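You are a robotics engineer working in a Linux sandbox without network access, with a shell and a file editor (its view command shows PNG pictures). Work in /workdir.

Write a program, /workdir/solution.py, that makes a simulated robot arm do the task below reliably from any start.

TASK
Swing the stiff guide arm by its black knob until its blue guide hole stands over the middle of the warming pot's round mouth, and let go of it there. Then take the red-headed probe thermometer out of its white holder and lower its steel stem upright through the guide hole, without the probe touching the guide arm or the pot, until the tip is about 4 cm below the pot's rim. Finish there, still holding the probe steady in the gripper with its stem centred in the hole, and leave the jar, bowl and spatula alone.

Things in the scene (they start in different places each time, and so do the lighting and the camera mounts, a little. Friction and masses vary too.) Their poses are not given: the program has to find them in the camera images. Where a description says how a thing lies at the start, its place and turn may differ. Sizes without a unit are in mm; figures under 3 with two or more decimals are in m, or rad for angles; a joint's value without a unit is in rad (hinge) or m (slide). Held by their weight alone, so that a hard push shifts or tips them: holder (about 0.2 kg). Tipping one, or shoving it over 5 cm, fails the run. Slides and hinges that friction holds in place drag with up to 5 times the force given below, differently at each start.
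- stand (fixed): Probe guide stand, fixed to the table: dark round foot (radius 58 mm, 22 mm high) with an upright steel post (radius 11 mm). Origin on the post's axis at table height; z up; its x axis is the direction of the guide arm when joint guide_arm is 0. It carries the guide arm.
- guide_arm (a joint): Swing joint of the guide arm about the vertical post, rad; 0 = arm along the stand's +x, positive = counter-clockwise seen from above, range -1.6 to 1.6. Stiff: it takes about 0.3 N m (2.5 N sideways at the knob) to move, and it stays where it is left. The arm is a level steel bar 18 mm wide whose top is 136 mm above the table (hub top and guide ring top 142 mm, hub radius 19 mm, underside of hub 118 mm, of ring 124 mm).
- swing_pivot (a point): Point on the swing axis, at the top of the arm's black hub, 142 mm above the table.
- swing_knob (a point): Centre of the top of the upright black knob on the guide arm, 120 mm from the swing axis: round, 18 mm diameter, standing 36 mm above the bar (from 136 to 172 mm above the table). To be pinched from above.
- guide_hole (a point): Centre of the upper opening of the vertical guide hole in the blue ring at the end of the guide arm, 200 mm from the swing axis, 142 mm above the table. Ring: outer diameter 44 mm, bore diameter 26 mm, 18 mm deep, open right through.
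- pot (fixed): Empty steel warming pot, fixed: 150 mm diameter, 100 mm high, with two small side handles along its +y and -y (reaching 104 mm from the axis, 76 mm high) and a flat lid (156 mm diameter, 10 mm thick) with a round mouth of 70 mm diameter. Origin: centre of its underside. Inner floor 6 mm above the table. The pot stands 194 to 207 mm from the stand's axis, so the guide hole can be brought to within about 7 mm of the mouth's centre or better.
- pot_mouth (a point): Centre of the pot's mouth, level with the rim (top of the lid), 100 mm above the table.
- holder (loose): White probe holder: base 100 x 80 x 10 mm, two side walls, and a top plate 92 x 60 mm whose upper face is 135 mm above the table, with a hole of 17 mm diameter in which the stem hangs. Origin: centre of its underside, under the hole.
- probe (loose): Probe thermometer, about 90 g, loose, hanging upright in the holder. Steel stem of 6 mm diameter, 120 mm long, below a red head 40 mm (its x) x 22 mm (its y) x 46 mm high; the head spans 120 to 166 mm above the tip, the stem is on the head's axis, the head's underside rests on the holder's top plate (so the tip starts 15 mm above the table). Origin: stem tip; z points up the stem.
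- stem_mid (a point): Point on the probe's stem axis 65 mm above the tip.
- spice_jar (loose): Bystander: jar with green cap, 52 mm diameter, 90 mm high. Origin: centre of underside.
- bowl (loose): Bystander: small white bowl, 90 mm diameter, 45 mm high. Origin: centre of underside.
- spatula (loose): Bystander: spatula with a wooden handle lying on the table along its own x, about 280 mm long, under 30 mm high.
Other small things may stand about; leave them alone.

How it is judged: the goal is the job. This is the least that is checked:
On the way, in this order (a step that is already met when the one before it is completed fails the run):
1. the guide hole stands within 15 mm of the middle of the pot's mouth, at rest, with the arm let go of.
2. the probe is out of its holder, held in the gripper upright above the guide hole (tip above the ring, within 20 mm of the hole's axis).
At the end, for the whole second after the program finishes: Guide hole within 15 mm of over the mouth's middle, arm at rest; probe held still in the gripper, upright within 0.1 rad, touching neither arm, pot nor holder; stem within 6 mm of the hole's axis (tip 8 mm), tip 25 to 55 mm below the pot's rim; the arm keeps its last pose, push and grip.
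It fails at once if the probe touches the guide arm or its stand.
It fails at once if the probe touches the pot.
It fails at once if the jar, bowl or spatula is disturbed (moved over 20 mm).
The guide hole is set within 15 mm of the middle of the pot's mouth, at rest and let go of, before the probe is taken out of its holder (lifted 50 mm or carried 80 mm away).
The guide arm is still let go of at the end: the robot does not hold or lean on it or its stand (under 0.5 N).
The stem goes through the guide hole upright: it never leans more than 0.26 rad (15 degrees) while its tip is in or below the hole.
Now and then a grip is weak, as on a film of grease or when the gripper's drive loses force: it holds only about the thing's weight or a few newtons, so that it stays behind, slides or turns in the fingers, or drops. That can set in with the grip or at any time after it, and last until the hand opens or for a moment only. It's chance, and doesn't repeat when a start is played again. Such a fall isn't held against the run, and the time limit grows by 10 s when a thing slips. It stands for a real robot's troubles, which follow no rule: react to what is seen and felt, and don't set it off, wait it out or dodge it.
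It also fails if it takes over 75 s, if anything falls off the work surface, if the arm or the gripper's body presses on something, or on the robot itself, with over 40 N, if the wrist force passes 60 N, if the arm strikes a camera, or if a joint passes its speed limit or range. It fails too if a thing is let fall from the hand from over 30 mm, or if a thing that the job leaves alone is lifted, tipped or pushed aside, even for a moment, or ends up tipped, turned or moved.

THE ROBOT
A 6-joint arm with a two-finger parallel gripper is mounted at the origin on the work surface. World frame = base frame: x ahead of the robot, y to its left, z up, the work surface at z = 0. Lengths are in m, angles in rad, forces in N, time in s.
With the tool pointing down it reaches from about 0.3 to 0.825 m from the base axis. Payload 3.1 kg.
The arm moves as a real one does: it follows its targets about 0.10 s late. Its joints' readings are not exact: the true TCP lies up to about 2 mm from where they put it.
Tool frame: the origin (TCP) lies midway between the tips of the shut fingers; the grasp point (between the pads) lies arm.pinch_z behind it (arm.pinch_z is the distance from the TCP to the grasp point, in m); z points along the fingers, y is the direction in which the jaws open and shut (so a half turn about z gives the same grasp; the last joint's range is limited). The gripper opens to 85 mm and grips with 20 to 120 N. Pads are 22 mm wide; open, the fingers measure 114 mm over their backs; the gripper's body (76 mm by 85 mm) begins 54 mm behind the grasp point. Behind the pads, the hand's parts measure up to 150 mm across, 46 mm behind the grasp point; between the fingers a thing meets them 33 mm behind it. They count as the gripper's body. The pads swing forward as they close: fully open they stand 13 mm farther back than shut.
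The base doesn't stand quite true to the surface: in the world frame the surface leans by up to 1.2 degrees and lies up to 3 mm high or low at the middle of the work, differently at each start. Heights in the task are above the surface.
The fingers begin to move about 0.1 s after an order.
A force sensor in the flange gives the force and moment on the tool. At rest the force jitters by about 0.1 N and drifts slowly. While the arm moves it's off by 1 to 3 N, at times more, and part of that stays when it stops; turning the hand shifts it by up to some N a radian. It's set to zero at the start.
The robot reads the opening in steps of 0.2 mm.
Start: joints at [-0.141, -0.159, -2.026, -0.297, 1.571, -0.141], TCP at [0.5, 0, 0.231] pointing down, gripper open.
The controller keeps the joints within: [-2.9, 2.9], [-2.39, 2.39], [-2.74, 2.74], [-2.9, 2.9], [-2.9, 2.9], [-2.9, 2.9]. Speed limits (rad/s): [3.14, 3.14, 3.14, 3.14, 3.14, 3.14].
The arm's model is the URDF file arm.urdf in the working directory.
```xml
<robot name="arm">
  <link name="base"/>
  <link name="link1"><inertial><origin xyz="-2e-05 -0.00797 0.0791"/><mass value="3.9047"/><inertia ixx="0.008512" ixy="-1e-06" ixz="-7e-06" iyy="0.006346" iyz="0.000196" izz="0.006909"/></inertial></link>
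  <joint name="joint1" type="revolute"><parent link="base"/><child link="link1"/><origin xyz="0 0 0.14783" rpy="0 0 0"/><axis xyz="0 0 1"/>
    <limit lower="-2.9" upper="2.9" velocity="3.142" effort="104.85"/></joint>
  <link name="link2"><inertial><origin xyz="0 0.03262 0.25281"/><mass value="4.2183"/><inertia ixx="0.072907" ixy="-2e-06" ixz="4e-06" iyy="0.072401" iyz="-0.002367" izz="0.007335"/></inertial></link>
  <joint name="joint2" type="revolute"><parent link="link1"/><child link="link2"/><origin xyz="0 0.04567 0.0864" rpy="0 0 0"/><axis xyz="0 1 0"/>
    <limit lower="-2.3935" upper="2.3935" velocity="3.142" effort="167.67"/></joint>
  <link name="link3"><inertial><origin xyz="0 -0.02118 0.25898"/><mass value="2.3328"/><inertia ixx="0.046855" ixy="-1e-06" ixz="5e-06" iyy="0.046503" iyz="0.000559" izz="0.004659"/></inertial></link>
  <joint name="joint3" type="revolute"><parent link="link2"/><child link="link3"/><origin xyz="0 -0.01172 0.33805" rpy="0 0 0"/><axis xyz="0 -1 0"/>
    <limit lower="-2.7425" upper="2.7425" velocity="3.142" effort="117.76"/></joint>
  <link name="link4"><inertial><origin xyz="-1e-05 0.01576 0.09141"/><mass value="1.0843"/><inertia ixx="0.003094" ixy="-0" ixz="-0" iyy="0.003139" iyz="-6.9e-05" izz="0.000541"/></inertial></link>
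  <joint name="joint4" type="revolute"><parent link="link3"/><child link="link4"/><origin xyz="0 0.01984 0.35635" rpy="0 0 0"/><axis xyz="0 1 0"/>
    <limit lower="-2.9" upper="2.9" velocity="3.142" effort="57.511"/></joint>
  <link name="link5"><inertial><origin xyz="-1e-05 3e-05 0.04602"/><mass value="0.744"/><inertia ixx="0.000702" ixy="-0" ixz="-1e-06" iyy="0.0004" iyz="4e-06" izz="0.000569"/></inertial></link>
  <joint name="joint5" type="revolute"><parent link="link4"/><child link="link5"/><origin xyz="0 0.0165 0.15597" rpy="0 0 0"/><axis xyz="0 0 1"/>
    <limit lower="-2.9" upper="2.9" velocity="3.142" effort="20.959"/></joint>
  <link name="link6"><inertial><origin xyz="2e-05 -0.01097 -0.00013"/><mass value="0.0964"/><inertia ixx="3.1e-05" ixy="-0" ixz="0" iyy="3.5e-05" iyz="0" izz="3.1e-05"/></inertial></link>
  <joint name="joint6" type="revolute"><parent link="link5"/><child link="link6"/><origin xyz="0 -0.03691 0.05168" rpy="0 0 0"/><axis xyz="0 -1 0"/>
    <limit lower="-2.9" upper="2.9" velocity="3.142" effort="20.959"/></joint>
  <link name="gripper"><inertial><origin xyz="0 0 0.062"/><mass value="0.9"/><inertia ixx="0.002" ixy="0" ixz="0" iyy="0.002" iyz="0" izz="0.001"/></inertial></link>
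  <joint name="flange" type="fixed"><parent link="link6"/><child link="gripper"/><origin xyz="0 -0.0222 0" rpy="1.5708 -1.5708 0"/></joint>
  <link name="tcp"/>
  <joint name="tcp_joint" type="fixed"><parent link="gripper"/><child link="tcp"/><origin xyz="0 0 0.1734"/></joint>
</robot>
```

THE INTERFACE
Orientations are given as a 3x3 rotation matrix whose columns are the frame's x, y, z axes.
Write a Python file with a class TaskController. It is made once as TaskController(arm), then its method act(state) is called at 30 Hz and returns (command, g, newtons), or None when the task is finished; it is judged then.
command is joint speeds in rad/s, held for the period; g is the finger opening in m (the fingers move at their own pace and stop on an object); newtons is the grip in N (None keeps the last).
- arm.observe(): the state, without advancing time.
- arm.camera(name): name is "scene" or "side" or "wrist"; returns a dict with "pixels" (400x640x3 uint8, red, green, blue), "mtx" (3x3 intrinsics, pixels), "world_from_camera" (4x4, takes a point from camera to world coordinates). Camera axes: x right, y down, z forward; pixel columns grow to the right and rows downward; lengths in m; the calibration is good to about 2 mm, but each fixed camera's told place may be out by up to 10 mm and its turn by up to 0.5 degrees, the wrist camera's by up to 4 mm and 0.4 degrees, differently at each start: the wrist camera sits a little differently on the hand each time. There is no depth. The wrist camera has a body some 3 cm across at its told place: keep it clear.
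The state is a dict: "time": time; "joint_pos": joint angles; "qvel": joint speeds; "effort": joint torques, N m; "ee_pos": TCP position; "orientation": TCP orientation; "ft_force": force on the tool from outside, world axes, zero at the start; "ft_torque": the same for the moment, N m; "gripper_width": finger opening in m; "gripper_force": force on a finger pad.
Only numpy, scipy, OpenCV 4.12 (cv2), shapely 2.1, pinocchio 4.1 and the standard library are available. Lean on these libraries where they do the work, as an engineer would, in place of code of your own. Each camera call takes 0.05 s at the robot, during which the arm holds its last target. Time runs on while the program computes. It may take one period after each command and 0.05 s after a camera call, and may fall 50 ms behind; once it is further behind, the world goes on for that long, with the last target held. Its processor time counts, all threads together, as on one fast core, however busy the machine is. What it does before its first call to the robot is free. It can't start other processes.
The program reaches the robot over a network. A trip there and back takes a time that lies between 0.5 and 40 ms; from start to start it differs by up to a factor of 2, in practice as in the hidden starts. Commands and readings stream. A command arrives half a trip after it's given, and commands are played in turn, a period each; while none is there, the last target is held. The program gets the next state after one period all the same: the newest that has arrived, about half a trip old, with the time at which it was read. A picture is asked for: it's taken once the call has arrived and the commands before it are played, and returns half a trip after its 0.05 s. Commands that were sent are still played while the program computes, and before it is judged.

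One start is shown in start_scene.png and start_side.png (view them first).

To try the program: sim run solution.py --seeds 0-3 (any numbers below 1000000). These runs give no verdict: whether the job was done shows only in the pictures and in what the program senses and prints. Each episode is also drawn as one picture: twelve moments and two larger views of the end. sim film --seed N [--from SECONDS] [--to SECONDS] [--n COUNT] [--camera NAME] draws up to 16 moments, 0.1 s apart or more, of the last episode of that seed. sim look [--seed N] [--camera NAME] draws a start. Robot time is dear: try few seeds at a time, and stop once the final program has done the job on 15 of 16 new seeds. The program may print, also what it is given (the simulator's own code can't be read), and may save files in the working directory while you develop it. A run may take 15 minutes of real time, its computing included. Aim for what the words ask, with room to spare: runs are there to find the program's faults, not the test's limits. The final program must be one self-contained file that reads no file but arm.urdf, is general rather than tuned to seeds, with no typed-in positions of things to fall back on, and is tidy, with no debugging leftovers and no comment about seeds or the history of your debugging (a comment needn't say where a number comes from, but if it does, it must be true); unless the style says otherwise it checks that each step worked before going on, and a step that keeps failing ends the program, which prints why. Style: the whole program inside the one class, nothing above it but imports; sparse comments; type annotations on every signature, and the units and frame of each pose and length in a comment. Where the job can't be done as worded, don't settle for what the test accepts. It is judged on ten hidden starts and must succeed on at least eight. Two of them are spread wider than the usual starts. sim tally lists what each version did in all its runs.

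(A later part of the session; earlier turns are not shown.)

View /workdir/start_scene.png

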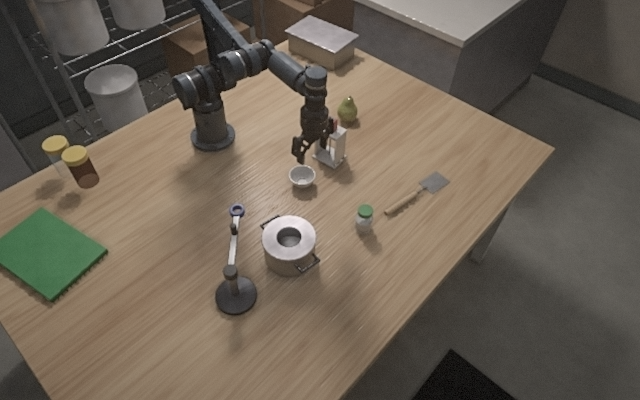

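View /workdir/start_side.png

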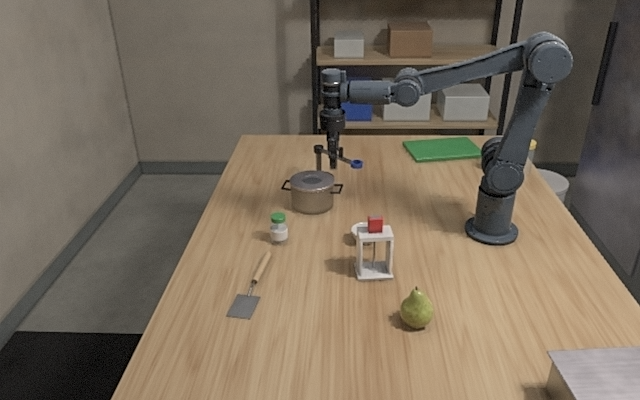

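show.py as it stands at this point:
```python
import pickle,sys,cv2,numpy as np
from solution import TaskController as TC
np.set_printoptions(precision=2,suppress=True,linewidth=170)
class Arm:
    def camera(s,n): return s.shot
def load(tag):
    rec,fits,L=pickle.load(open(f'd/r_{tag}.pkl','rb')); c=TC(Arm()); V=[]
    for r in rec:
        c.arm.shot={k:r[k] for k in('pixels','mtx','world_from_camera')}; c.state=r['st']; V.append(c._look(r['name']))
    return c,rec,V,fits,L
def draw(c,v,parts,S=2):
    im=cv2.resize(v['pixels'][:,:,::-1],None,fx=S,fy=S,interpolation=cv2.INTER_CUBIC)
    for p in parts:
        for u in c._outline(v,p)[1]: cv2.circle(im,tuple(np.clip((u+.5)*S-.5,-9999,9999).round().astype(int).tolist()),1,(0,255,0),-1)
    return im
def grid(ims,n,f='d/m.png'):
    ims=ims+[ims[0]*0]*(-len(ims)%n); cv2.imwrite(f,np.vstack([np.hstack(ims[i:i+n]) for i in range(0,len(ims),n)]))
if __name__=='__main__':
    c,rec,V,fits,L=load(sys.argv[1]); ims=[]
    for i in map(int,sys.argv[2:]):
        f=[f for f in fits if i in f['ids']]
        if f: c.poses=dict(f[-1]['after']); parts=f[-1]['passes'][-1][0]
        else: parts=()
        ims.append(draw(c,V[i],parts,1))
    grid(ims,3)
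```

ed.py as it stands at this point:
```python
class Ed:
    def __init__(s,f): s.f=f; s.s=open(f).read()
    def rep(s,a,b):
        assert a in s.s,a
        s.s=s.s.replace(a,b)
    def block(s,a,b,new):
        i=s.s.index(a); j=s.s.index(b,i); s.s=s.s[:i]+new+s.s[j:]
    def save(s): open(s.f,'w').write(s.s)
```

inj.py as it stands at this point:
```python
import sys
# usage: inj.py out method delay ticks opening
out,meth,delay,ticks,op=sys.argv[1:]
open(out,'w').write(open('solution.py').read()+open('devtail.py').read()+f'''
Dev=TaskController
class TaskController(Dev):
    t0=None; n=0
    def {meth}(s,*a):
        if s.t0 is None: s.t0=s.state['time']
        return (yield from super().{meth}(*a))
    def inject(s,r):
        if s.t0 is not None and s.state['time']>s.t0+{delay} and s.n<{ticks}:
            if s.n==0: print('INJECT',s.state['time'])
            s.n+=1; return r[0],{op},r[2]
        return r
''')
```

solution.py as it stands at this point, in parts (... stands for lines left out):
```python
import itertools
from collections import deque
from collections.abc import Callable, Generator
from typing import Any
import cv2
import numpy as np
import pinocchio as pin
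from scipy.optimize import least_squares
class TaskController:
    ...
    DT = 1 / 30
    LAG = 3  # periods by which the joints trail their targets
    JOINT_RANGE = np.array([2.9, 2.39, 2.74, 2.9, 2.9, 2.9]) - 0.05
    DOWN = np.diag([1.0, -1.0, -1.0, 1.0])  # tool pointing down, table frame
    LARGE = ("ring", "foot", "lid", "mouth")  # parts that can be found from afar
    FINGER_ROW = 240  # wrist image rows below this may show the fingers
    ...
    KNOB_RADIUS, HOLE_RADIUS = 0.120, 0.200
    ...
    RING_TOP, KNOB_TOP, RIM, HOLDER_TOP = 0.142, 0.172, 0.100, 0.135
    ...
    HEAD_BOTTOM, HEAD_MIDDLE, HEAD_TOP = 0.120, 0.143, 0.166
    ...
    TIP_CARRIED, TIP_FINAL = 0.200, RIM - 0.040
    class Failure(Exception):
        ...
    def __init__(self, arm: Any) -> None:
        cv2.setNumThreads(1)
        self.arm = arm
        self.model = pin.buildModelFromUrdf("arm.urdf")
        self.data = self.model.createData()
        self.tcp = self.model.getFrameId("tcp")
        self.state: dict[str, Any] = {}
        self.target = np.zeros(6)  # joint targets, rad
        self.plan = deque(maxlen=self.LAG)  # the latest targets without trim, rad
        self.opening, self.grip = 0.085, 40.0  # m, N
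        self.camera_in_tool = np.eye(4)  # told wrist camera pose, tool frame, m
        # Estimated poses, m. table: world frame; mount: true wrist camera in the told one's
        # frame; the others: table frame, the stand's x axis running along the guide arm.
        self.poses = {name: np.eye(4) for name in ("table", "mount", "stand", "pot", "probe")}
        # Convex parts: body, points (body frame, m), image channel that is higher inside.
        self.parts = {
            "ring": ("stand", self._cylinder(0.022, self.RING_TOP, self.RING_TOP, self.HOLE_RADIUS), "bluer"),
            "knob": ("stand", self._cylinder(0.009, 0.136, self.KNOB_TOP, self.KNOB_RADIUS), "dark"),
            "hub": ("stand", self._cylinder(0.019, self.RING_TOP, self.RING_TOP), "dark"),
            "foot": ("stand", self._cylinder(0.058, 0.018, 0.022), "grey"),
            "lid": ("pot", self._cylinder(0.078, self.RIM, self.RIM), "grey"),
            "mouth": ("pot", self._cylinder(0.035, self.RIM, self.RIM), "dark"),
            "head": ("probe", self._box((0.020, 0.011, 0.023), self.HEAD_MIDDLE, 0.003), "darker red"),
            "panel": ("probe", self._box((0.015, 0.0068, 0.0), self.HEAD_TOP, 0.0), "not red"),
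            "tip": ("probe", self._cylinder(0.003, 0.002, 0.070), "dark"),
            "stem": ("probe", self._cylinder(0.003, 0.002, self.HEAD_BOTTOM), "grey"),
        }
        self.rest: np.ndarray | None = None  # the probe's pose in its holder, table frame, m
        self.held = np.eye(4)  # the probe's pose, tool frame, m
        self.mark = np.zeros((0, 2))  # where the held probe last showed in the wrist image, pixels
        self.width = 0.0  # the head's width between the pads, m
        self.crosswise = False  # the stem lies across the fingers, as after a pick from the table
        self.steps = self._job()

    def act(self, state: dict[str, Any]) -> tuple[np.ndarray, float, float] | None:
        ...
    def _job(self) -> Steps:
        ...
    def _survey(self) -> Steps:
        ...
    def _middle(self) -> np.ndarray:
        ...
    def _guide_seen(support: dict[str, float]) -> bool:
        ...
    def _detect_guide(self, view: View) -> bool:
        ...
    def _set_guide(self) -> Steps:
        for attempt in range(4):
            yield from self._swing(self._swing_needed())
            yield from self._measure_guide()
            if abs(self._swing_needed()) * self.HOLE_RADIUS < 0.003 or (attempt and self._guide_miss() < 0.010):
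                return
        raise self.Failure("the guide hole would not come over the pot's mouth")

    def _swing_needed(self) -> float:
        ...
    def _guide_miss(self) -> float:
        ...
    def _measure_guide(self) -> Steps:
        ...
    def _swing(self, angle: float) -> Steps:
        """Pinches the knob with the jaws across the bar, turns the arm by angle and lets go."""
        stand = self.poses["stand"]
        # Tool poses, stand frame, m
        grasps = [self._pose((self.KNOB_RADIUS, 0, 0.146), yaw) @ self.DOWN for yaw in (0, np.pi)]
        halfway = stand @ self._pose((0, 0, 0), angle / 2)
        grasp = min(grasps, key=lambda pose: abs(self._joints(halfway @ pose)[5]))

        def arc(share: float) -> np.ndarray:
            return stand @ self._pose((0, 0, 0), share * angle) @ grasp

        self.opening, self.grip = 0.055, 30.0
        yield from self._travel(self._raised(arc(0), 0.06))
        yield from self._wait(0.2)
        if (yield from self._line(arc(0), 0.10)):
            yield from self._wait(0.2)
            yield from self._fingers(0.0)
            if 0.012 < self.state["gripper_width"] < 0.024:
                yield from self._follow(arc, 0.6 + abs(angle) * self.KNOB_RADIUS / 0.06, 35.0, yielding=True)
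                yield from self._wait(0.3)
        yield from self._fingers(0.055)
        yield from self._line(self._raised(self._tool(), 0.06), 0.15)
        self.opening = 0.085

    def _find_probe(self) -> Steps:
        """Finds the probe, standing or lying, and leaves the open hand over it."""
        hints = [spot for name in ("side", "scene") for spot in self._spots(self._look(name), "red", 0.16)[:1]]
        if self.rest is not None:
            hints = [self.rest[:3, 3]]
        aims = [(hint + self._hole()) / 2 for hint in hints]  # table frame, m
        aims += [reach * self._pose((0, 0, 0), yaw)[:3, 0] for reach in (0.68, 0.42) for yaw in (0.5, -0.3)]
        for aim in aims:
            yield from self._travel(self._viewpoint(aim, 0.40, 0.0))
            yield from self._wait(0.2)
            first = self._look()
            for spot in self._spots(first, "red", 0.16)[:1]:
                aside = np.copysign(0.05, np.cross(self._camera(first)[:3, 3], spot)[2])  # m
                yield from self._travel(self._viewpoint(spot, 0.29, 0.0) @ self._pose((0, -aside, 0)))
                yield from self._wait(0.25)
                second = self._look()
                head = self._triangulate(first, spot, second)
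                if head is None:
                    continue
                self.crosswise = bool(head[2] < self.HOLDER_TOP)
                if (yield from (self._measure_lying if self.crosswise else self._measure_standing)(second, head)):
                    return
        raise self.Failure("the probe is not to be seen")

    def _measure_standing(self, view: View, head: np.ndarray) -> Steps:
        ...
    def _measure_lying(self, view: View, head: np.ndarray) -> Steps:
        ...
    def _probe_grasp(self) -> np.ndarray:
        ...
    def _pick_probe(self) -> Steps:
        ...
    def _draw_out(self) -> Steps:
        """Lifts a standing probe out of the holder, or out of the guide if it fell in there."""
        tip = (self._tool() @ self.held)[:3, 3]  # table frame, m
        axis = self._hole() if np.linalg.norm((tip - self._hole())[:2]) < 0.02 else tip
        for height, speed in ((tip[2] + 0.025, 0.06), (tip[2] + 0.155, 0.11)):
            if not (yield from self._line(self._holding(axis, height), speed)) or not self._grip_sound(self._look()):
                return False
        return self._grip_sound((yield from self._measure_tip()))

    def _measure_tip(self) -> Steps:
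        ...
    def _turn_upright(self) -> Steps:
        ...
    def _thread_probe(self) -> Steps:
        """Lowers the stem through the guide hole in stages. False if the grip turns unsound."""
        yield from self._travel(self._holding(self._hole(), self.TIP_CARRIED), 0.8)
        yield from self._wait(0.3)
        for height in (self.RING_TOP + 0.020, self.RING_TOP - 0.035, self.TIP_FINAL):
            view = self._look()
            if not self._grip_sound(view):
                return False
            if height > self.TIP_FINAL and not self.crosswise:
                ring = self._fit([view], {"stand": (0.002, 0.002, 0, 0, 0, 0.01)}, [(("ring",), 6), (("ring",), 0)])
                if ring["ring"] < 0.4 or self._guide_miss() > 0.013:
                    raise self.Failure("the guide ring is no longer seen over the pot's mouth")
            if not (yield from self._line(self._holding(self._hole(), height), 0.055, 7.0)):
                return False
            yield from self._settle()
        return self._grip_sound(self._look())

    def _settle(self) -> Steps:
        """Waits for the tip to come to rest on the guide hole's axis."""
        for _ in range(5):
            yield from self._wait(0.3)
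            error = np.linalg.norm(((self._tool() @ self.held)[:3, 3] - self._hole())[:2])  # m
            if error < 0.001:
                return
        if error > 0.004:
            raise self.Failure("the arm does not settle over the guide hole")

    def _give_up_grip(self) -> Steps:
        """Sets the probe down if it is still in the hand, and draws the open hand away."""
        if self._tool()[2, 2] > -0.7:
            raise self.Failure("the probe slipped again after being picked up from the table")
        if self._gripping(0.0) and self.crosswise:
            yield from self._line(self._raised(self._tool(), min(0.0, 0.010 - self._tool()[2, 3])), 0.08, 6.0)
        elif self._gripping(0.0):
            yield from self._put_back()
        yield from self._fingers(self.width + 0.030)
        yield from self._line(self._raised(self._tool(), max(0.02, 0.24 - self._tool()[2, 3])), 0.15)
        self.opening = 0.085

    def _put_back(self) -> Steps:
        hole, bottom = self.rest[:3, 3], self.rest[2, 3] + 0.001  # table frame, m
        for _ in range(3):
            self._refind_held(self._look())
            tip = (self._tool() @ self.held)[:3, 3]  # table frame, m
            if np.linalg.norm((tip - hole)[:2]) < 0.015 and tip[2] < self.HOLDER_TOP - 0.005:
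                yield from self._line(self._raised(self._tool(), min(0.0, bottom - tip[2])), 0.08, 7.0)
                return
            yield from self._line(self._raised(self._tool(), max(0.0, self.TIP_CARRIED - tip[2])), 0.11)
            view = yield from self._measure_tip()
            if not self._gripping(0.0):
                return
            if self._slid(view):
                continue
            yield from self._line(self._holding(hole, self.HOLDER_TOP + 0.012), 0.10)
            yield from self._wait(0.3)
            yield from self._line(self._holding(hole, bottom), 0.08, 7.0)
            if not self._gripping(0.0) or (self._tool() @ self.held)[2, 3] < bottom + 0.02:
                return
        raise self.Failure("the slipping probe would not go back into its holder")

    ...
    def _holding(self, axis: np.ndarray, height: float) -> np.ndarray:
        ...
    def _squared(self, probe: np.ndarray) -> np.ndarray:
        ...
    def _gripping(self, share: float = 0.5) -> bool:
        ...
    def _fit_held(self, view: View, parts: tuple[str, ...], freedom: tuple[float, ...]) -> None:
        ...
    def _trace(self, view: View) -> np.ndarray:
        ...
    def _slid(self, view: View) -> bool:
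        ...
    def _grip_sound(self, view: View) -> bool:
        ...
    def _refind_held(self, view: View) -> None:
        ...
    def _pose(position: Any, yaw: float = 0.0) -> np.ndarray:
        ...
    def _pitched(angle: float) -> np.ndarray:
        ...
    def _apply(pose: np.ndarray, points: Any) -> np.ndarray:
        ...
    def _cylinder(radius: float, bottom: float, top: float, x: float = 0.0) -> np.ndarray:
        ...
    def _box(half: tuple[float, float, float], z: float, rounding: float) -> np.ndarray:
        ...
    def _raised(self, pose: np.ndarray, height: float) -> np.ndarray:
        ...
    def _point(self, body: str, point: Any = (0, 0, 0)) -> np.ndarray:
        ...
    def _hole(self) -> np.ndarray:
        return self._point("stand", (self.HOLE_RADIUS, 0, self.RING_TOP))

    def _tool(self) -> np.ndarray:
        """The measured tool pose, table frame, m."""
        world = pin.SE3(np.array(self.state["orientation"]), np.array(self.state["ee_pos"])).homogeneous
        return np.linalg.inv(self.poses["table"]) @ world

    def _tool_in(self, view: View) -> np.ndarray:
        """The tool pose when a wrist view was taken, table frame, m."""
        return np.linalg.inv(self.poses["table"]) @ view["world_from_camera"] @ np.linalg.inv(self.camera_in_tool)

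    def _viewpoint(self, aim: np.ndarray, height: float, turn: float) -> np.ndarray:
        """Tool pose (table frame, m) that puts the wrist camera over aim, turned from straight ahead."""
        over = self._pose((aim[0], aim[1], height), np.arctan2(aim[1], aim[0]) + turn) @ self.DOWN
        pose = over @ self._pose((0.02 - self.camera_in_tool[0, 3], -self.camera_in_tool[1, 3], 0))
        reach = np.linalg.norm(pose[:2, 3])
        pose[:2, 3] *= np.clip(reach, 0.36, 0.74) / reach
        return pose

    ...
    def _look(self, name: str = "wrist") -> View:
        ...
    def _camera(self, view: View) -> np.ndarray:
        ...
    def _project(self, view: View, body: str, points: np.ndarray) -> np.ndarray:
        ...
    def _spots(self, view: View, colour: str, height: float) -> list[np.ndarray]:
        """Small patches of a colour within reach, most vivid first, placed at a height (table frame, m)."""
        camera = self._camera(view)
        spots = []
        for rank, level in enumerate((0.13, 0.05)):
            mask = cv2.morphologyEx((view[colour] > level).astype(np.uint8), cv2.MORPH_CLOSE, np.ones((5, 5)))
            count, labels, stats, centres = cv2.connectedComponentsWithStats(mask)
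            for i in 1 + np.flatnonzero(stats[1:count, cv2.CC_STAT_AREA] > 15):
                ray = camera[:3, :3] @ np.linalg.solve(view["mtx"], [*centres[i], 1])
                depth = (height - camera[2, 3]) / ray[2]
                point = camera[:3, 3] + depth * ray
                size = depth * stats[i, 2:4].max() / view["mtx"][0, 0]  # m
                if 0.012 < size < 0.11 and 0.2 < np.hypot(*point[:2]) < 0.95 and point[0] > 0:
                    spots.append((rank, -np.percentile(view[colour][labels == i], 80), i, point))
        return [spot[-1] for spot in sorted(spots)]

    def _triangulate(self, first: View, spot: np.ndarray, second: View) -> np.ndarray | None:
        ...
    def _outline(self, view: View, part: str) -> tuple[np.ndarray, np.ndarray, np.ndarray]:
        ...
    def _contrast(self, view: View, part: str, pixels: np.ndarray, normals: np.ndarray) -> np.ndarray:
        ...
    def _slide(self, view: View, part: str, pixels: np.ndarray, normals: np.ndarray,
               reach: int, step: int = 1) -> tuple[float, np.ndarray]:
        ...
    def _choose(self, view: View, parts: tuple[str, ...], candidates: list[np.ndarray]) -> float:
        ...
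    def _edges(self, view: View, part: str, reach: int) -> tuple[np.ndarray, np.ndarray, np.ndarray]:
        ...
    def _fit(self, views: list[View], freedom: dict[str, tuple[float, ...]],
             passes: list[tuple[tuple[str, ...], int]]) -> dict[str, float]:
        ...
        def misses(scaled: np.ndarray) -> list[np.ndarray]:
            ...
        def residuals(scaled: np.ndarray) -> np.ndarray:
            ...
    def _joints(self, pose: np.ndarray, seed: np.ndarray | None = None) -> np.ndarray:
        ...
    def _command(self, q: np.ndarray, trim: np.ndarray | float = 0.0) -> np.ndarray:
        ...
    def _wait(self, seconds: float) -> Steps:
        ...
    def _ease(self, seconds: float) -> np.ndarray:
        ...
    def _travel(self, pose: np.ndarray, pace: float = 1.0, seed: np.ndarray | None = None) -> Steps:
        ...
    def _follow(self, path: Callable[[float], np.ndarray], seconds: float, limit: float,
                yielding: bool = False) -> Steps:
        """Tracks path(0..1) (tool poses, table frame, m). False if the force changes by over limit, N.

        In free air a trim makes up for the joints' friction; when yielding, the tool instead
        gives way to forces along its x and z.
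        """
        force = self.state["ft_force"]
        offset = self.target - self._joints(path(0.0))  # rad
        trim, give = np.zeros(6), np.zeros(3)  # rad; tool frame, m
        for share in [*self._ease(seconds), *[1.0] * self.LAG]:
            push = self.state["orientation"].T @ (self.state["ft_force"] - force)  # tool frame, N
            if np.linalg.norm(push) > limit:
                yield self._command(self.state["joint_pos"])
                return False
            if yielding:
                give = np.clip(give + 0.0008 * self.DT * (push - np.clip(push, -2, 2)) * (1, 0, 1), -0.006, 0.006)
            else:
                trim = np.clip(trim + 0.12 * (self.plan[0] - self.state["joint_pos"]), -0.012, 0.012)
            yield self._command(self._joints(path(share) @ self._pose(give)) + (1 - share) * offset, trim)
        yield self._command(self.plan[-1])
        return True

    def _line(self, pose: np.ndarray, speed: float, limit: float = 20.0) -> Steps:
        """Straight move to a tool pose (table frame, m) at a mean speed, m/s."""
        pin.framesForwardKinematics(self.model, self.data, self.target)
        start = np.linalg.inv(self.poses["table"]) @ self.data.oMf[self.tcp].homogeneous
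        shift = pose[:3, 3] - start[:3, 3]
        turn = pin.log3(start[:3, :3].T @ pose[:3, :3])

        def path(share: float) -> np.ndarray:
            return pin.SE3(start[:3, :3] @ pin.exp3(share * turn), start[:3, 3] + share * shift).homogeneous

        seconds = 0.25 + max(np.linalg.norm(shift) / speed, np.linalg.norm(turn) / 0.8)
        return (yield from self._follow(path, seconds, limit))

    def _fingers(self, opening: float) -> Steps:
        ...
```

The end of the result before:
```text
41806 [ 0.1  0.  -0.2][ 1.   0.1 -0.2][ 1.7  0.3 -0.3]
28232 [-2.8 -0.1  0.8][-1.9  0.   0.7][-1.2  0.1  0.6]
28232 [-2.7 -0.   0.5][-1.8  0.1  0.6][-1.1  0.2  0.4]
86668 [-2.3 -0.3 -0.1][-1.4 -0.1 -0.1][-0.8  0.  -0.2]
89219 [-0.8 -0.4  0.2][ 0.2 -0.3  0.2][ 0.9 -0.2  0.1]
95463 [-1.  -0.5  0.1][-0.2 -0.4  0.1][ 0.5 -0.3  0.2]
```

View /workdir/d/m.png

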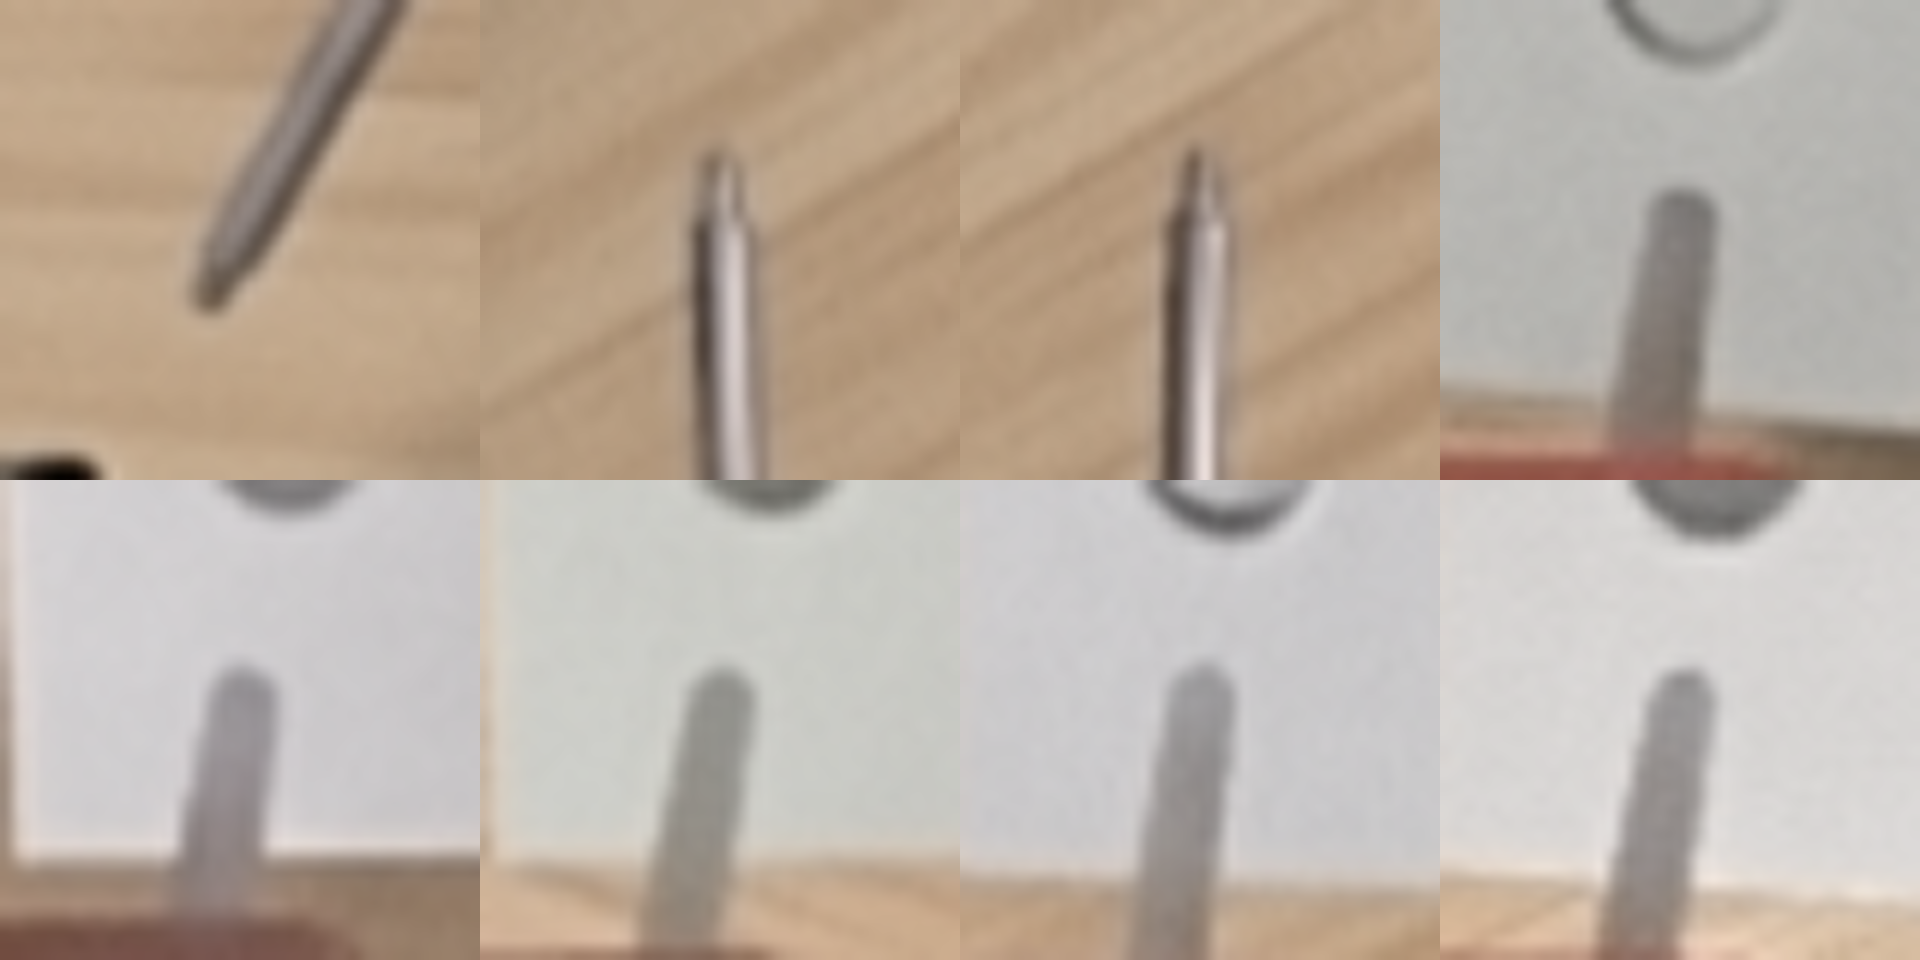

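```bash
cd /workdir; python3 -c "
from show import *
import pinocchio as pin
for t in ['86668','28232']:
  c,_,_,_,L=load(t)
  for r in L[::3]:
    if 9<r[0]<13.2:
      pin.framesForwardKinematics(c.model,c.data,r[1:7]);p=c.data.oMf[c.tcp].translation
      print(round(r[0],2),r[13:16]*1000,'tgt z %.1f'%(p[2]*1e3),r[16:19],round(r[19]*1000,1),round(r[20],1))
"
```

```text
9.02 [ 508.59 -217.33  138.78] tgt z 141.4 [-2.22 -0.96 -0.05] 47.8 0.0
9.12 [ 508.55 -216.97  138.64] tgt z 141.4 [-2.59 -0.76  0.21] 33.0 0.0
9.22 [ 508.02 -217.75  138.68] tgt z 141.4 [-10.    -8.05   1.31] 18.0 4.0
9.32 [ 508.19 -217.4   138.83] tgt z 141.4 [-4.27 -3.74 -4.02] 17.2 33.5
9.43 [ 508.2  -217.41  138.85] tgt z 141.4 [-4.41 -2.24 -5.89] 17.2 33.4
9.52 [ 508.19 -217.38  138.86] tgt z 141.3 [-4.45 -4.63 -8.52] 17.2 33.1
9.62 [ 508.32 -217.2   138.89] tgt z 141.0 [-6.41 -8.   -9.31] 17.2 32.9
9.72 [ 509.15 -215.81  138.94] tgt z 140.5 [ -0.16 -11.81 -16.01] 17.2 32.3
9.82 [ 510.44 -213.74  139.  ] tgt z 139.2 [  6.9  -16.28 -25.26] 17.2 31.2
9.93 [ 512.8 -210.6  138.8] tgt z 138.3 [ -8.91  -6.4  -11.49] 17.2 32.7
10.02 [ 515.91 -206.64  138.69] tgt z 138.3 [-15.88  -1.38  -3.74] 17.2 33.5
10.12 [ 519.04 -202.76  138.66] tgt z 138.2 [-10.24  -5.33  -7.42] 17.2 33.1
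10.22 [ 522.69 -198.71  138.61] tgt z 137.9 [-8.88 -6.69 -9.74] 17.2 32.9
10.32 [ 527.1  -194.29  138.5 ] tgt z 137.7 [-10.27  -5.71  -7.66] 17.2 33.0
10.42 [ 532.13 -189.77  138.4 ] tgt z 137.6 [-11.98  -3.77  -7.29] 17.2 33.1
10.52 [ 537.55 -185.42  138.3 ] tgt z 137.3 [-12.85  -4.08  -8.39] 17.2 33.0
10.62 [ 543.33 -181.3   138.18] tgt z 137.0 [-11.81  -3.6   -9.74] 17.2 33.0
10.72 [ 549.22 -177.58  138.06] tgt z 136.8 [-12.71  -3.62  -8.57] 17.2 33.1
10.82 [ 555.21 -174.26  137.94] tgt z 136.6 [-13.23  -1.94  -7.71] 17.2 33.1
10.92 [ 561.16 -171.39  137.83] tgt z 136.4 [-12.31  -3.62  -8.1 ] 17.2 33.1
11.02 [ 566.92 -168.97  137.7 ] tgt z 136.2 [-13.04  -3.42  -7.63] 17.2 33.1
11.12 [ 572.44 -166.96  137.6 ] tgt z 136.0 [-12.42  -3.33  -8.12] 17.2 33.2
11.22 [ 577.51 -165.39  137.51] tgt z 135.9 [-13.31  -3.04  -7.27] 17.2 33.2
11.32 [ 582.01 -164.2   137.43] tgt z 135.8 [-13.01  -2.08  -7.02] 17.2 33.2
11.42 [ 585.81 -163.31  137.33] tgt z 135.6 [-12.9   -2.76  -7.5 ] 17.2 33.2
11.52 [ 588.87 -162.71  137.28] tgt z 135.5 [-13.2   -3.02  -7.09] 17.2 33.3
11.62 [ 591.1  -162.32  137.23] tgt z 135.5 [-13.65  -2.72  -6.91] 17.2 33.3
11.72 [ 592.45 -162.11  137.21] tgt z 135.4 [-13.74  -2.8   -6.44] 17.2 33.3
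11.82 [ 592.93 -162.04  137.2 ] tgt z 135.4 [-13.69  -2.53  -6.66] 17.2 33.3
11.92 [ 592.99 -162.03  137.2 ] tgt z 135.4 [-13.72  -2.56  -6.41] 17.2 33.3
12.02 [ 593.   -162.02  137.19] tgt z 135.4 [-13.58  -2.69  -6.66] 17.2 33.3
12.12 [ 593.   -162.02  137.19] tgt z 135.4 [-13.36  -2.78  -6.69] 17.2 33.3
12.22 [ 592.99 -162.02  137.18] tgt z 135.4 [-13.59  -2.79  -6.31] 17.2 33.3
12.32 [ 595.02 -160.72  139.41] tgt z 135.4 [-5.74  0.24 -0.27] 24.3 0.0
12.42 [ 596.74 -159.01  140.48] tgt z 135.4 [-6.31  0.44  0.41] 39.1 0.0
12.52 [ 596.71 -158.5   139.21] tgt z 135.4 [-6.25  0.43  0.98] 53.8 0.0
12.62 [ 596.53 -158.41  138.02] tgt z 135.4 [-5.92  0.94  0.72] 54.9 0.0
12.72 [ 596.42 -158.37  137.26] tgt z 137.7 [-6.18  0.7   0.67] 54.9 0.0
12.82 [ 596.56 -158.67  137.56] tgt z 146.2 [-5.92  1.09  0.65] 54.9 0.0
12.92 [ 594.82 -158.96  140.03] tgt z 160.6 [-5.13  0.76 -0.81] 54.9 0.0
13.02 [ 594.96 -160.76  153.32] tgt z 177.0 [-6.7   0.97  0.17] 54.9 0.0
13.12 [ 595.72 -162.13  170.21] tgt z 191.1 [-5.38  1.44  0.68] 54.9 0.0
9.1 [ 527.96 -240.33  139.86] tgt z 141.7 [-10.56  -1.5    5.39] 18.0 5.7
9.2 [ 527.97 -240.28  139.99] tgt z 141.7 [-5.32  2.01  0.32] 17.2 33.9
9.3 [ 527.98 -240.29  139.99] tgt z 141.7 [-6.35  2.47  1.82] 17.2 34.1
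9.4 [ 527.98 -240.28  140.  ] tgt z 141.7 [-6.25  0.75  0.56] 17.2 34.0
9.5 [ 528.   -240.24  140.01] tgt z 141.7 [-7.98 -0.81 -1.27] 17.2 33.7
9.6 [ 528.77 -239.42  140.1 ] tgt z 141.2 [ -0.81  -6.3  -11.13] 17.2 32.6
9.7 [ 530.37 -237.92  140.09] tgt z 140.2 [ -0.93  -6.14 -12.58] 17.2 32.4
9.8 [ 533.52 -235.24  139.96] tgt z 139.7 [-7.74  0.44 -4.03] 17.2 33.4
9.9 [ 537.1  -232.32  139.88] tgt z 139.6 [-11.8    2.95  -2.17] 17.2 33.6
10.0 [ 541.06 -229.31  139.82] tgt z 139.4 [-10.49   2.55  -2.94] 17.2 33.6
10.1 [ 545.48 -226.23  139.74] tgt z 139.2 [-9.37  3.03 -4.08] 17.2 33.5
10.2 [ 550.54 -223.05  139.66] tgt z 139.0 [-8.28  4.1  -2.8 ] 17.2 33.5
10.3 [ 556.14 -219.92  139.57] tgt z 138.7 [-8.43  3.05 -3.52] 17.2 33.5
10.4 [ 562.21 -216.95  139.47] tgt z 138.5 [-8.48  3.94 -3.03] 17.2 33.5
10.5 [ 568.68 -214.23  139.37] tgt z 138.3 [-8.56  2.79 -3.33] 17.2 33.5
10.6 [ 575.43 -211.84  139.26] tgt z 138.1 [-7.57  3.1  -3.27] 17.2 33.6
10.7 [ 582.38 -209.84  139.17] tgt z 137.9 [-7.01  3.44 -2.73] 17.2 33.6
10.8 [ 589.37 -208.28  139.05] tgt z 137.8 [-6.46  3.26 -2.23] 17.2 33.6
10.9 [ 596.28 -207.15  138.95] tgt z 137.6 [-7.92  4.71 -1.94] 17.2 33.6
11.0 [ 602.96 -206.45  138.85] tgt z 137.5 [-6.12  4.94 -1.97] 17.2 33.6
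11.1 [ 609.29 -206.12  138.76] tgt z 137.4 [-6.76  5.   -2.28] 17.2 33.6
11.2 [ 615.19 -206.12  138.68] tgt z 137.3 [-6.13  3.95 -2.48] 17.2 33.6
11.3 [ 620.58 -206.36  138.59] tgt z 137.2 [-6.44  4.25 -2.24] 17.2 33.6
11.4 [ 625.37 -206.79  138.52] tgt z 137.1 [-6.01  5.01 -2.37] 17.2 33.6
11.5 [ 629.49 -207.31  138.46] tgt z 136.9 [-4.78  4.33 -2.47] 17.2 33.6
11.6 [ 632.88 -207.85  138.43] tgt z 136.8 [-5.89  4.27 -2.26] 17.2 33.6
11.7 [ 635.49 -208.32  138.38] tgt z 136.7 [-5.63  4.59 -2.08] 17.2 33.6
11.8 [ 637.28 -208.68  138.34] tgt z 136.7 [-5.37  4.35 -0.98] 17.2 33.6
11.9 [ 638.24 -208.9   138.34] tgt z 136.6 [-5.74  3.75 -1.12] 17.2 33.6
12.0 [ 638.48 -208.94  138.34] tgt z 136.6 [-5.4   4.   -1.22] 17.2 33.7
12.1 [ 638.5  -208.95  138.35] tgt z 136.6 [-5.64  4.03 -1.36] 17.2 33.7
12.2 [ 638.5  -208.96  138.35] tgt z 136.6 [-5.45  4.08 -1.19] 17.2 33.7
12.3 [ 638.5  -208.95  138.33] tgt z 136.6 [-5.53  3.89 -1.23] 17.2 33.7
12.4 [ 638.5  -208.95  138.34] tgt z 136.6 [-5.37  3.88 -1.24] 17.2 33.7
12.5 [ 640.67 -207.33  140.32] tgt z 136.6 [1.77 4.98 0.7 ] 29.2 0.0
12.6 [ 641.12 -206.6   139.56] tgt z 136.6 [ 1.64  5.71 -0.23] 44.2 0.0
12.7 [ 640.96 -206.51  138.19] tgt z 136.6 [1.56 5.3  0.81] 54.9 0.0
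12.8 [ 640.84 -206.42  137.26] tgt z 136.9 [1.91 4.79 0.25] 54.9 0.0
12.9 [ 640.91 -206.43  136.98] tgt z 142.3 [1.77 5.14 0.02] 54.9 0.0
13.0 [ 641.38 -206.64  138.63] tgt z 153.8 [2.42 5.16 0.56] 54.9 0.0
13.1 [ 640.   -206.34  144.64] tgt z 170.3 [ 1.74  5.79 -1.91] 54.9 0.0
```

```bash
cd /workdir; python3 - <<'E'
from ed import Ed
e=Ed('solution.py')
e.rep('self._cylinder(0.003, 0.002, 0.070)','self._cylinder(0.003, 0.008, 0.070)')
e.rep('''            "knob": ("stand"''','''            "ring wall": ("stand", self._cylinder(0.022, 0.124, self.RING_TOP, self.HOLE_RADIUS), "bluer"),
            "knob": ("stand"''')
e.block('        def arc(share','        self.opening = 0.085\n\n    def _find','''        self.opening, self.grip = 0.055, 30.0
        yield from self._travel(self._raised(stand @ grasp, 0.06))
        yield from self._wait(0.2)
        if (yield from self._line(stand @ grasp, 0.10)):
            yield from self._wait(0.2)
            yield from self._fingers(0.0)
            # The second turn makes up what the drag has held back from the first.
            for _ in range(2):
                if not 0.012 < self.state["gripper_width"] < 0.024 or not (yield from self._turn_knob(angle)):
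                    break
        yield from self._fingers(0.055)
        yield from self._line(self._raised(self._commanded(), 0.06), 0.15)
''')
e.rep('''        self.opening = 0.085

    def _find''','''        self.opening = 0.085

    def _turn_knob(self, angle: float) -> Steps:
        """Carries the hand round the swing axis to an angle in the stand frame."""
        stand = self.poses["stand"]
        start, now = (np.linalg.inv(stand) @ pose for pose in (self._commanded(), self._tool()))  # stand frame, m
        left = angle - np.arctan2(now[1, 3], now[0, 3])

        def arc(share: float) -> np.ndarray:
            return stand @ self._pose((0, 0, 0), share * left) @ start

        done = yield from self._follow(arc, 0.5 + abs(left) * self.KNOB_RADIUS / 0.055, 38.0, yielding=True)
        yield from self._wait(0.25)
        return done

    def _find''')
e.rep('''        grasp = min(grasps, key=lambda pose: abs(self._joints(halfway @ pose)[5]))

''','''        grasp = min(grasps, key=lambda pose: abs(self._joints(halfway @ pose)[5]))
''')
e.rep('< 0.003 or (attempt and self._guide_miss() < 0.010)','< 0.004 or (attempt and self._guide_miss() < 0.010)')
e.rep('''        offset = self.target - self._joints(path(0.0))  # rad
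''','')
e.rep(' + (1 - share) * offset, trim)',', trim)')
e.rep('''        pin.framesForwardKinematics(self.model, self.data, self.target)
        start = np.linalg.inv(self.poses["table"]) @ self.data.oMf[self.tcp].homogeneous
''','''        start = self._commanded()
''')
e.rep('''    def _tool_in(''','''    def _commanded(self) -> np.ndarray:
        """The tool pose at the joint targets, table frame, m."""
        pin.framesForwardKinematics(self.model, self.data, self.target)
        return np.linalg.inv(self.poses["table"]) @ self.data.oMf[self.tcp].homogeneous

    def _tool_in(''')
e.rep('''        pose[:2, 3] *= np.clip(reach, 0.36, 0.74) / reach''','''        furthest = 0.2 + np.sqrt(0.66 ** 2 - height ** 2)  # m, with the elbow still bent
        pose[:2, 3] *= np.clip(reach, 0.36, furthest) / reach''')
e.rep('''self._spots(first, "red", 0.16)[:1]:
                aside''','''self._spots(first, "red", 0.16)[:2]:
                aside''')
e.rep('''                if head is None:
                    continue
                self.crosswise = bool(head[2] < self.HOLDER_TOP)
''','''                self.crosswise = head is not None and head[2] < self.HOLDER_TOP + 0.008
                if head is None or (self.crosswise and self.rest is None):
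                    continue
''')
e.rep('''                if 0.012 < size < 0.11 and 0.2 < np.hypot(*point[:2]) < 0.95 and point[0] > 0:''','''                new = all(np.linalg.norm(point - spot[-1]) > 0.005 for spot in spots)
                if new and 0.012 < size < 0.11 and 0.2 < np.hypot(*point[:2]) < 0.95 and point[0] > 0:''')
e.block('        for height in (self.RING_TOP + 0.020','    def _settle','''        heights = [self.RING_TOP + 0.020, self.RING_TOP - 0.035, self.TIP_FINAL]  # of the tip, m
        for stage, height in enumerate(heights + [self.TIP_FINAL] * self.crosswise):
            view = self._look()
            if not self._grip_sound(view):
                return False
            # The wrist camera sees the ring early from above, and late when the hand lies level.
            if self.crosswise and stage >= 2:
                self._check_ring(view, "ring wall", 16)
            elif not self.crosswise and stage < 2:
                self._check_ring(view, "ring", 6)
            if not (yield from self._line(self._holding(self._hole(), height), 0.055, 7.0)):
                return False
            yield from self._settle()
        return self._grip_sound(self._look())

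    def _check_ring(self, view: View, part: str, reach: int) -> None:
        support = self._fit([view], {"stand": (0.002, 0.002, 0, 0, 0, 0.01)}, [((part,), reach), ((part,), 0)])
        if support[part] < 0.2 or self._guide_miss() > 0.014:
            raise self.Failure("the guide ring is no longer seen over the pot's mouth")

''')
e.rep('''            tip = (self._tool() @ self.held)[:3, 3]  # table frame, m
            if np.linalg.norm((tip - hole)[:2]) < 0.015 and''','''            tip, head = self._apply(self._tool() @ self.held, [(0, 0, 0), (0, 0, self.HEAD_MIDDLE)])  # table frame, m
            if np.linalg.norm((head - hole)[:2]) < 0.02 and''')
e.save()
E
cat > a8.py <<'E'
from show import *
c,rec,V,fits,L=load('41806')
for i in (27,28):
    c.poses=dict(rec[i]['poses']); h=c._hole()
    print(c._fit([V[i]], {"stand": (0.002, 0.002, 0, 0, 0, 0.01)}, [(('ring wall',), 16), (('ring wall',), 0)]),(c._hole()-h)*1e3)
E
python3 a8.py
python3 inj.py inj_drop.py _thread_probe 0.25 12 0.035; python3 inj.py inj_ring.py _settle 0.2 12 0.035; python3 inj.py inj_knob.py _turn_knob 1.0 70 0.085;python3 inj.py inj_stay.py _draw_out 0.15 12 0.026
F='grep -v -e "slid.*False" -e "^ *[0-6]\.[0-9] fit"'
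(sim run inj_drop.py --seeds 5; sim run inj_ring.py --seeds 6; sim run inj_knob.py --seeds 7;  sim run inj_stay.py --seeds 8) | grep -v -e "slid.*False" -e "^ *[0-6]\.[0-9] fit"
```

```text
{'ring wall': np.float64(0.4375)} [ 0.82 -3.24  0.  ]
{'ring wall': np.float64(0.390625)} [ 0.05 -2.99  0.  ]
seed 5: ran (29.9 s, 0.05 s of it while the program computed)
  peaks (forces smoothed over 0.04 s; joint_speed as a share of its limit): {'wrist_N': 26.16, 'joint_speed': 0.7}
  printed:
    Traceback (most recent call last):
      File "/workdir/inj_drop.py", line 763, in act
        try: r=super().act(st)
               ~~~~~~~~~~~^^^^
      File "/workdir/inj_drop.py", line 79, in act
        speeds = next(self.steps, None)
      File "/workdir/inj_drop.py", line 94, in _job
        if (yield from self._pick_probe()) and (yield from self._thread_probe()):
                                                ^^^^^^^^^^^^^^^^^^^^^^^^^^^^^^^
      File "/workdir/inj_drop.py", line 780, in _thread_probe
        return (yield from super()._thread_probe(*a))
                ^^^^^^^^^^^^^^^^^^^^^^^^^^^^^^^^^^^^
      File "/workdir/inj_drop.py", line 335, in _thread_probe
        for stage, height in enumerate(heights + [self.TIP_FINAL] * self.crosswise):
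                                                 ~~~~~~~~~~~~~~~~~^~~~~~~~~~~~~~~~
    TypeError: can't multiply sequence by non-int of type 'numpy.bool'
    swing -73.9 Fmax [15.6 15.  23.2] grip 1.0 34.0
    16.9 fit[4] ring=1.00 hub=0.69 | stand:[ 563.  -318.9    0. ][ 0.   -0.   80.94]
    miss 5.5 tangential 2.4
    tri [0.3952 0.2775 0.1573]
    19.4 fit[8] head=0.98 panel=1.00 | probe:[393.9 278.5  13.1][ 0.   -0.    0.46]
    21.4 fit[8, 9, 10] head=0.92 panel=1.00 | probe:[393.8 279.3  15.8][ 0.   -0.    0.16]
    26.6 fit[14] head=0.72 panel=1.00 tip=0.77 | probe:[387.9 277.7 200.7][-0.19 -0.23 -0.74]
    INJECT 26.8167
    Traceback (most recent call last):
      File "/workdir/inj_drop.py", line 763, in act
        try: r=super().act(st)
               ~~~~~~~~~~~^^^^
      File "/workdir/inj_drop.py", line 79, in act
        speeds = next(self.steps, None)
      File "/workdir/inj_drop.py", line 94, in _job
        if (yield from self._pick_probe()) and (yield from self._thread_probe()):
                                                ^^^^^^^^^^^^^^^^^^^^^^^^^^^^^^^
      File "/workdir/inj_drop.py", line 780, in _thread_probe
        return (yield from super()._thread_probe(*a))
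                ^^^^^^^^^^^^^^^^^^^^^^^^^^^^^^^^^^^^
      File "/workdir/inj_drop.py", line 335, in _thread_probe
        for stage, height in enumerate(heights + [self.TIP_FINAL] * self.crosswise):
                                                 ~~~~~~~~~~~~~~~~~^~~~~~~~~~~~~~~~
    TypeError: can't multiply sequence by non-int of type 'numpy.bool'
    
    saved 61788 t 28.4833
seed 5 drawn, picture: /workdir/pics/film_16_5.png
1 run
seed 6: ran (27.69 s, 0.19 s of it while the program computed)
  peaks (forces smoothed over 0.04 s; joint_speed as a share of its limit): {'wrist_N': 13.67, 'joint_speed': 0.71}
  printed:
    Traceback (most recent call last):
      File "/workdir/inj_ring.py", line 763, in act
        try: r=super().act(st)
               ~~~~~~~~~~~^^^^
      File "/workdir/inj_ring.py", line 79, in act
        speeds = next(self.steps, None)
      File "/workdir/inj_ring.py", line 94, in _job
        if (yield from self._pick_probe()) and (yield from self._thread_probe()):
                                                ^^^^^^^^^^^^^^^^^^^^^^^^^^^^^^^
      File "/workdir/inj_ring.py", line 335, in _thread_probe
        for stage, height in enumerate(heights + [self.TIP_FINAL] * self.crosswise):
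                                                 ~~~~~~~~~~~~~~~~~^~~~~~~~~~~~~~~~
    TypeError: can't multiply sequence by non-int of type 'numpy.bool'
    swing -43.5 Fmax [ 3.4  5.2 17.5] grip 4.0 33.0
    15.6 fit[4] ring=1.00 hub=0.52 | stand:[ 677.8 -192.8    0. ][ 0.   -0.   91.28]
    miss 0.8 tangential -0.0
    tri [0.519  0.2424 0.1617]
    17.8 fit[8] head=0.83 panel=1.00 | probe:[518.8 242.7  14.5][ 0.   -0.   50.48]
    19.8 fit[8, 9, 10] head=0.93 panel=1.00 | probe:[518.6 242.9  16.7][ 0.   -0.   50.59]
    24.9 fit[14] head=0.62 panel=1.00 tip=0.66 | probe:[513.3 235.5 201.4][-0.19  0.06 50.69]
    Traceback (most recent call last):
      File "/workdir/inj_ring.py", line 763, in act
        try: r=super().act(st)
               ~~~~~~~~~~~^^^^
      File "/workdir/inj_ring.py", line 79, in act
        speeds = next(self.steps, None)
      File "/workdir/inj_ring.py", line 94, in _job
        if (yield from self._pick_probe()) and (yield from self._thread_probe()):
                                                ^^^^^^^^^^^^^^^^^^^^^^^^^^^^^^^
      File "/workdir/inj_ring.py", line 335, in _thread_probe
        for stage, height in enumerate(heights + [self.TIP_FINAL] * self.crosswise):
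                                                 ~~~~~~~~~~~~~~~~~^~~~~~~~~~~~~~~~
    TypeError: can't multiply sequence by non-int of type 'numpy.bool'
    
    saved 30133 t 26.275
seed 6 drawn, picture: /workdir/pics/film_17_6.png
1 run
seed 7: ran (34.85 s, 0.19 s of it while the program computed)
  peaks (forces smoothed over 0.04 s; joint_speed as a share of its limit): {'wrist_N': 14.87, 'joint_speed': 0.71}
  printed:
    Traceback (most recent call last):
      File "/workdir/inj_knob.py", line 763, in act
        try: r=super().act(st)
               ~~~~~~~~~~~^^^^
      File "/workdir/inj_knob.py", line 79, in act
        speeds = next(self.steps, None)
      File "/workdir/inj_knob.py", line 94, in _job
        if (yield from self._pick_probe()) and (yield from self._thread_probe()):
                                                ^^^^^^^^^^^^^^^^^^^^^^^^^^^^^^^
      File "/workdir/inj_knob.py", line 335, in _thread_probe
        for stage, height in enumerate(heights + [self.TIP_FINAL] * self.crosswise):
                                                 ~~~~~~~~~~~~~~~~~^~~~~~~~~~~~~~~~
    TypeError: can't multiply sequence by non-int of type 'numpy.bool'
    INJECT 10.3917
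    swing -52.1 Fmax [11.1  7.  14.7] grip 1.0 4.0
    14.9 fit[4] ring=1.00 hub=0.55 | stand:[ 677.8 -193.6    0. ][  0.    -0.   103.98]
    miss 32.4 tangential -32.4
    swing -9.3 Fmax [1.8 3.4 8.4] grip 3.0 33.0
    22.9 fit[5] ring=1.00 hub=0.58 | stand:[ 678.  -193.6    0. ][ 0.   -0.   94.26]
    miss 1.7 tangential 1.6
    tri [0.5864 0.196  0.1661]
    25.0 fit[9] head=0.97 panel=1.00 | probe:[585.7 195.4  11.9][  0.    -0.   152.25]
    27.1 fit[9, 10, 11] head=0.95 panel=1.00 | probe:[585.5 196.3  15.6][  0.    -0.   152.18]
    32.2 fit[15] head=0.61 panel=1.00 tip=0.78 | probe:[579.6 198.9 200.1][  0.42   0.73 151.93]
    Traceback (most recent call last):
      File "/workdir/inj_knob.py", line 763, in act
        try: r=super().act(st)
               ~~~~~~~~~~~^^^^
      File "/workdir/inj_knob.py", line 79, in act
        speeds = next(self.steps, None)
      File "/workdir/inj_knob.py", line 94, in _job
        if (yield from self._pick_probe()) and (yield from self._thread_probe()):
                                                ^^^^^^^^^^^^^^^^^^^^^^^^^^^^^^^
      File "/workdir/inj_knob.py", line 335, in _thread_probe
        for stage, height in enumerate(heights + [self.TIP_FINAL] * self.crosswise):
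                                                 ~~~~~~~~~~~~~~~~~^~~~~~~~~~~~~~~~
    TypeError: can't multiply sequence by non-int of type 'numpy.bool'
    
    saved 76170 t 33.4333
seed 7 drawn, picture: /workdir/pics/film_18_7.png
1 run
seed 8: ran (38.13 s, 0.38 s of it while the program computed)
  peaks (forces smoothed over 0.04 s; joint_speed as a share of its limit): {'wrist_N': 31.41, 'joint_speed': 0.7}
  printed:
    Traceback (most recent call last):
      File "/workdir/inj_stay.py", line 763, in act
        try: r=super().act(st)
               ~~~~~~~~~~~^^^^
      File "/workdir/inj_stay.py", line 79, in act
        speeds = next(self.steps, None)
      File "/workdir/inj_stay.py", line 94, in _job
        if (yield from self._pick_probe()) and (yield from self._thread_probe()):
                                                ^^^^^^^^^^^^^^^^^^^^^^^^^^^^^^^
      File "/workdir/inj_stay.py", line 335, in _thread_probe
        for stage, height in enumerate(heights + [self.TIP_FINAL] * self.crosswise):
                                                 ~~~~~~~~~~~~~~~~~^~~~~~~~~~~~~~~~
    TypeError: can't multiply sequence by non-int of type 'numpy.bool'
    swing -65.7 Fmax [22.8 20.5 28.6] grip 31.0 33.0
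    16.4 fit[4] ring=1.00 hub=0.53 | stand:[ 561.7 -273.1    0. ][ 0.   -0.   93.39]
    miss 0.8 tangential 0.0
    tri [0.4623 0.3212 0.1577]
    18.8 fit[8] head=1.00 panel=1.00 | probe:[461.5 322.2  12. ][ 0.   -0.    4.54]
    20.6 fit[8, 9, 10] head=0.98 panel=1.00 | probe:[461.4 322.6  13.8][ 0.   -0.    4.48]
    INJECT 22.7333
    23.4 fit[12] panel=0.17 | probe:[461.1 320.7  39.7][0.09 0.08 4.51]
    23.4 fit[12] panel=0.17 | probe:[461.1 320.7  39.7][0.09 0.08 4.51]
    23.4 slid[12] True px nan w 20.1 F 63 held [  0.8  -0.  129.8] tip-hole [ -89.   396.9 -102.7]
    GIVE UP GRIP 23.4
    23.4 fit[13] head=0.86 panel=1.00 | probe:[462.6 324.2  13.5][-0.05 -0.4   4.13]
    tri [0.4632 0.3237 0.1583]
    27.9 fit[17] head=0.95 panel=1.00 | probe:[461.9 324.7  12.3][ 0.  -0.   3.7]
    29.8 fit[17, 18, 19] head=0.97 panel=1.00 | probe:[461.8 325.1  13.8][ 0.   -0.    3.65]
    34.9 fit[23] head=0.69 panel=1.00 tip=0.77 | probe:[453.3 323.4 200.9][-0.15 -0.01  3.22]
    Traceback (most recent call last):
      File "/workdir/inj_stay.py", line 763, in act
        try: r=super().act(st)
               ~~~~~~~~~~~^^^^
      File "/workdir/inj_stay.py", line 79, in act
        speeds = next(self.steps, None)
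      File "/workdir/inj_stay.py", line 94, in _job
        if (yield from self._pick_probe()) and (yield from self._thread_probe()):
                                                ^^^^^^^^^^^^^^^^^^^^^^^^^^^^^^^
      File "/workdir/inj_stay.py", line 335, in _thread_probe
        for stage, height in enumerate(heights + [self.TIP_FINAL] * self.crosswise):
                                                 ~~~~~~~~~~~~~~~~~^~~~~~~~~~~~~~~~
    TypeError: can't multiply sequence by non-int of type 'numpy.bool'
    
    saved 76642 t 36.725
seed 8 drawn, picture: /workdir/pics/film_19_8.png
1 run
```

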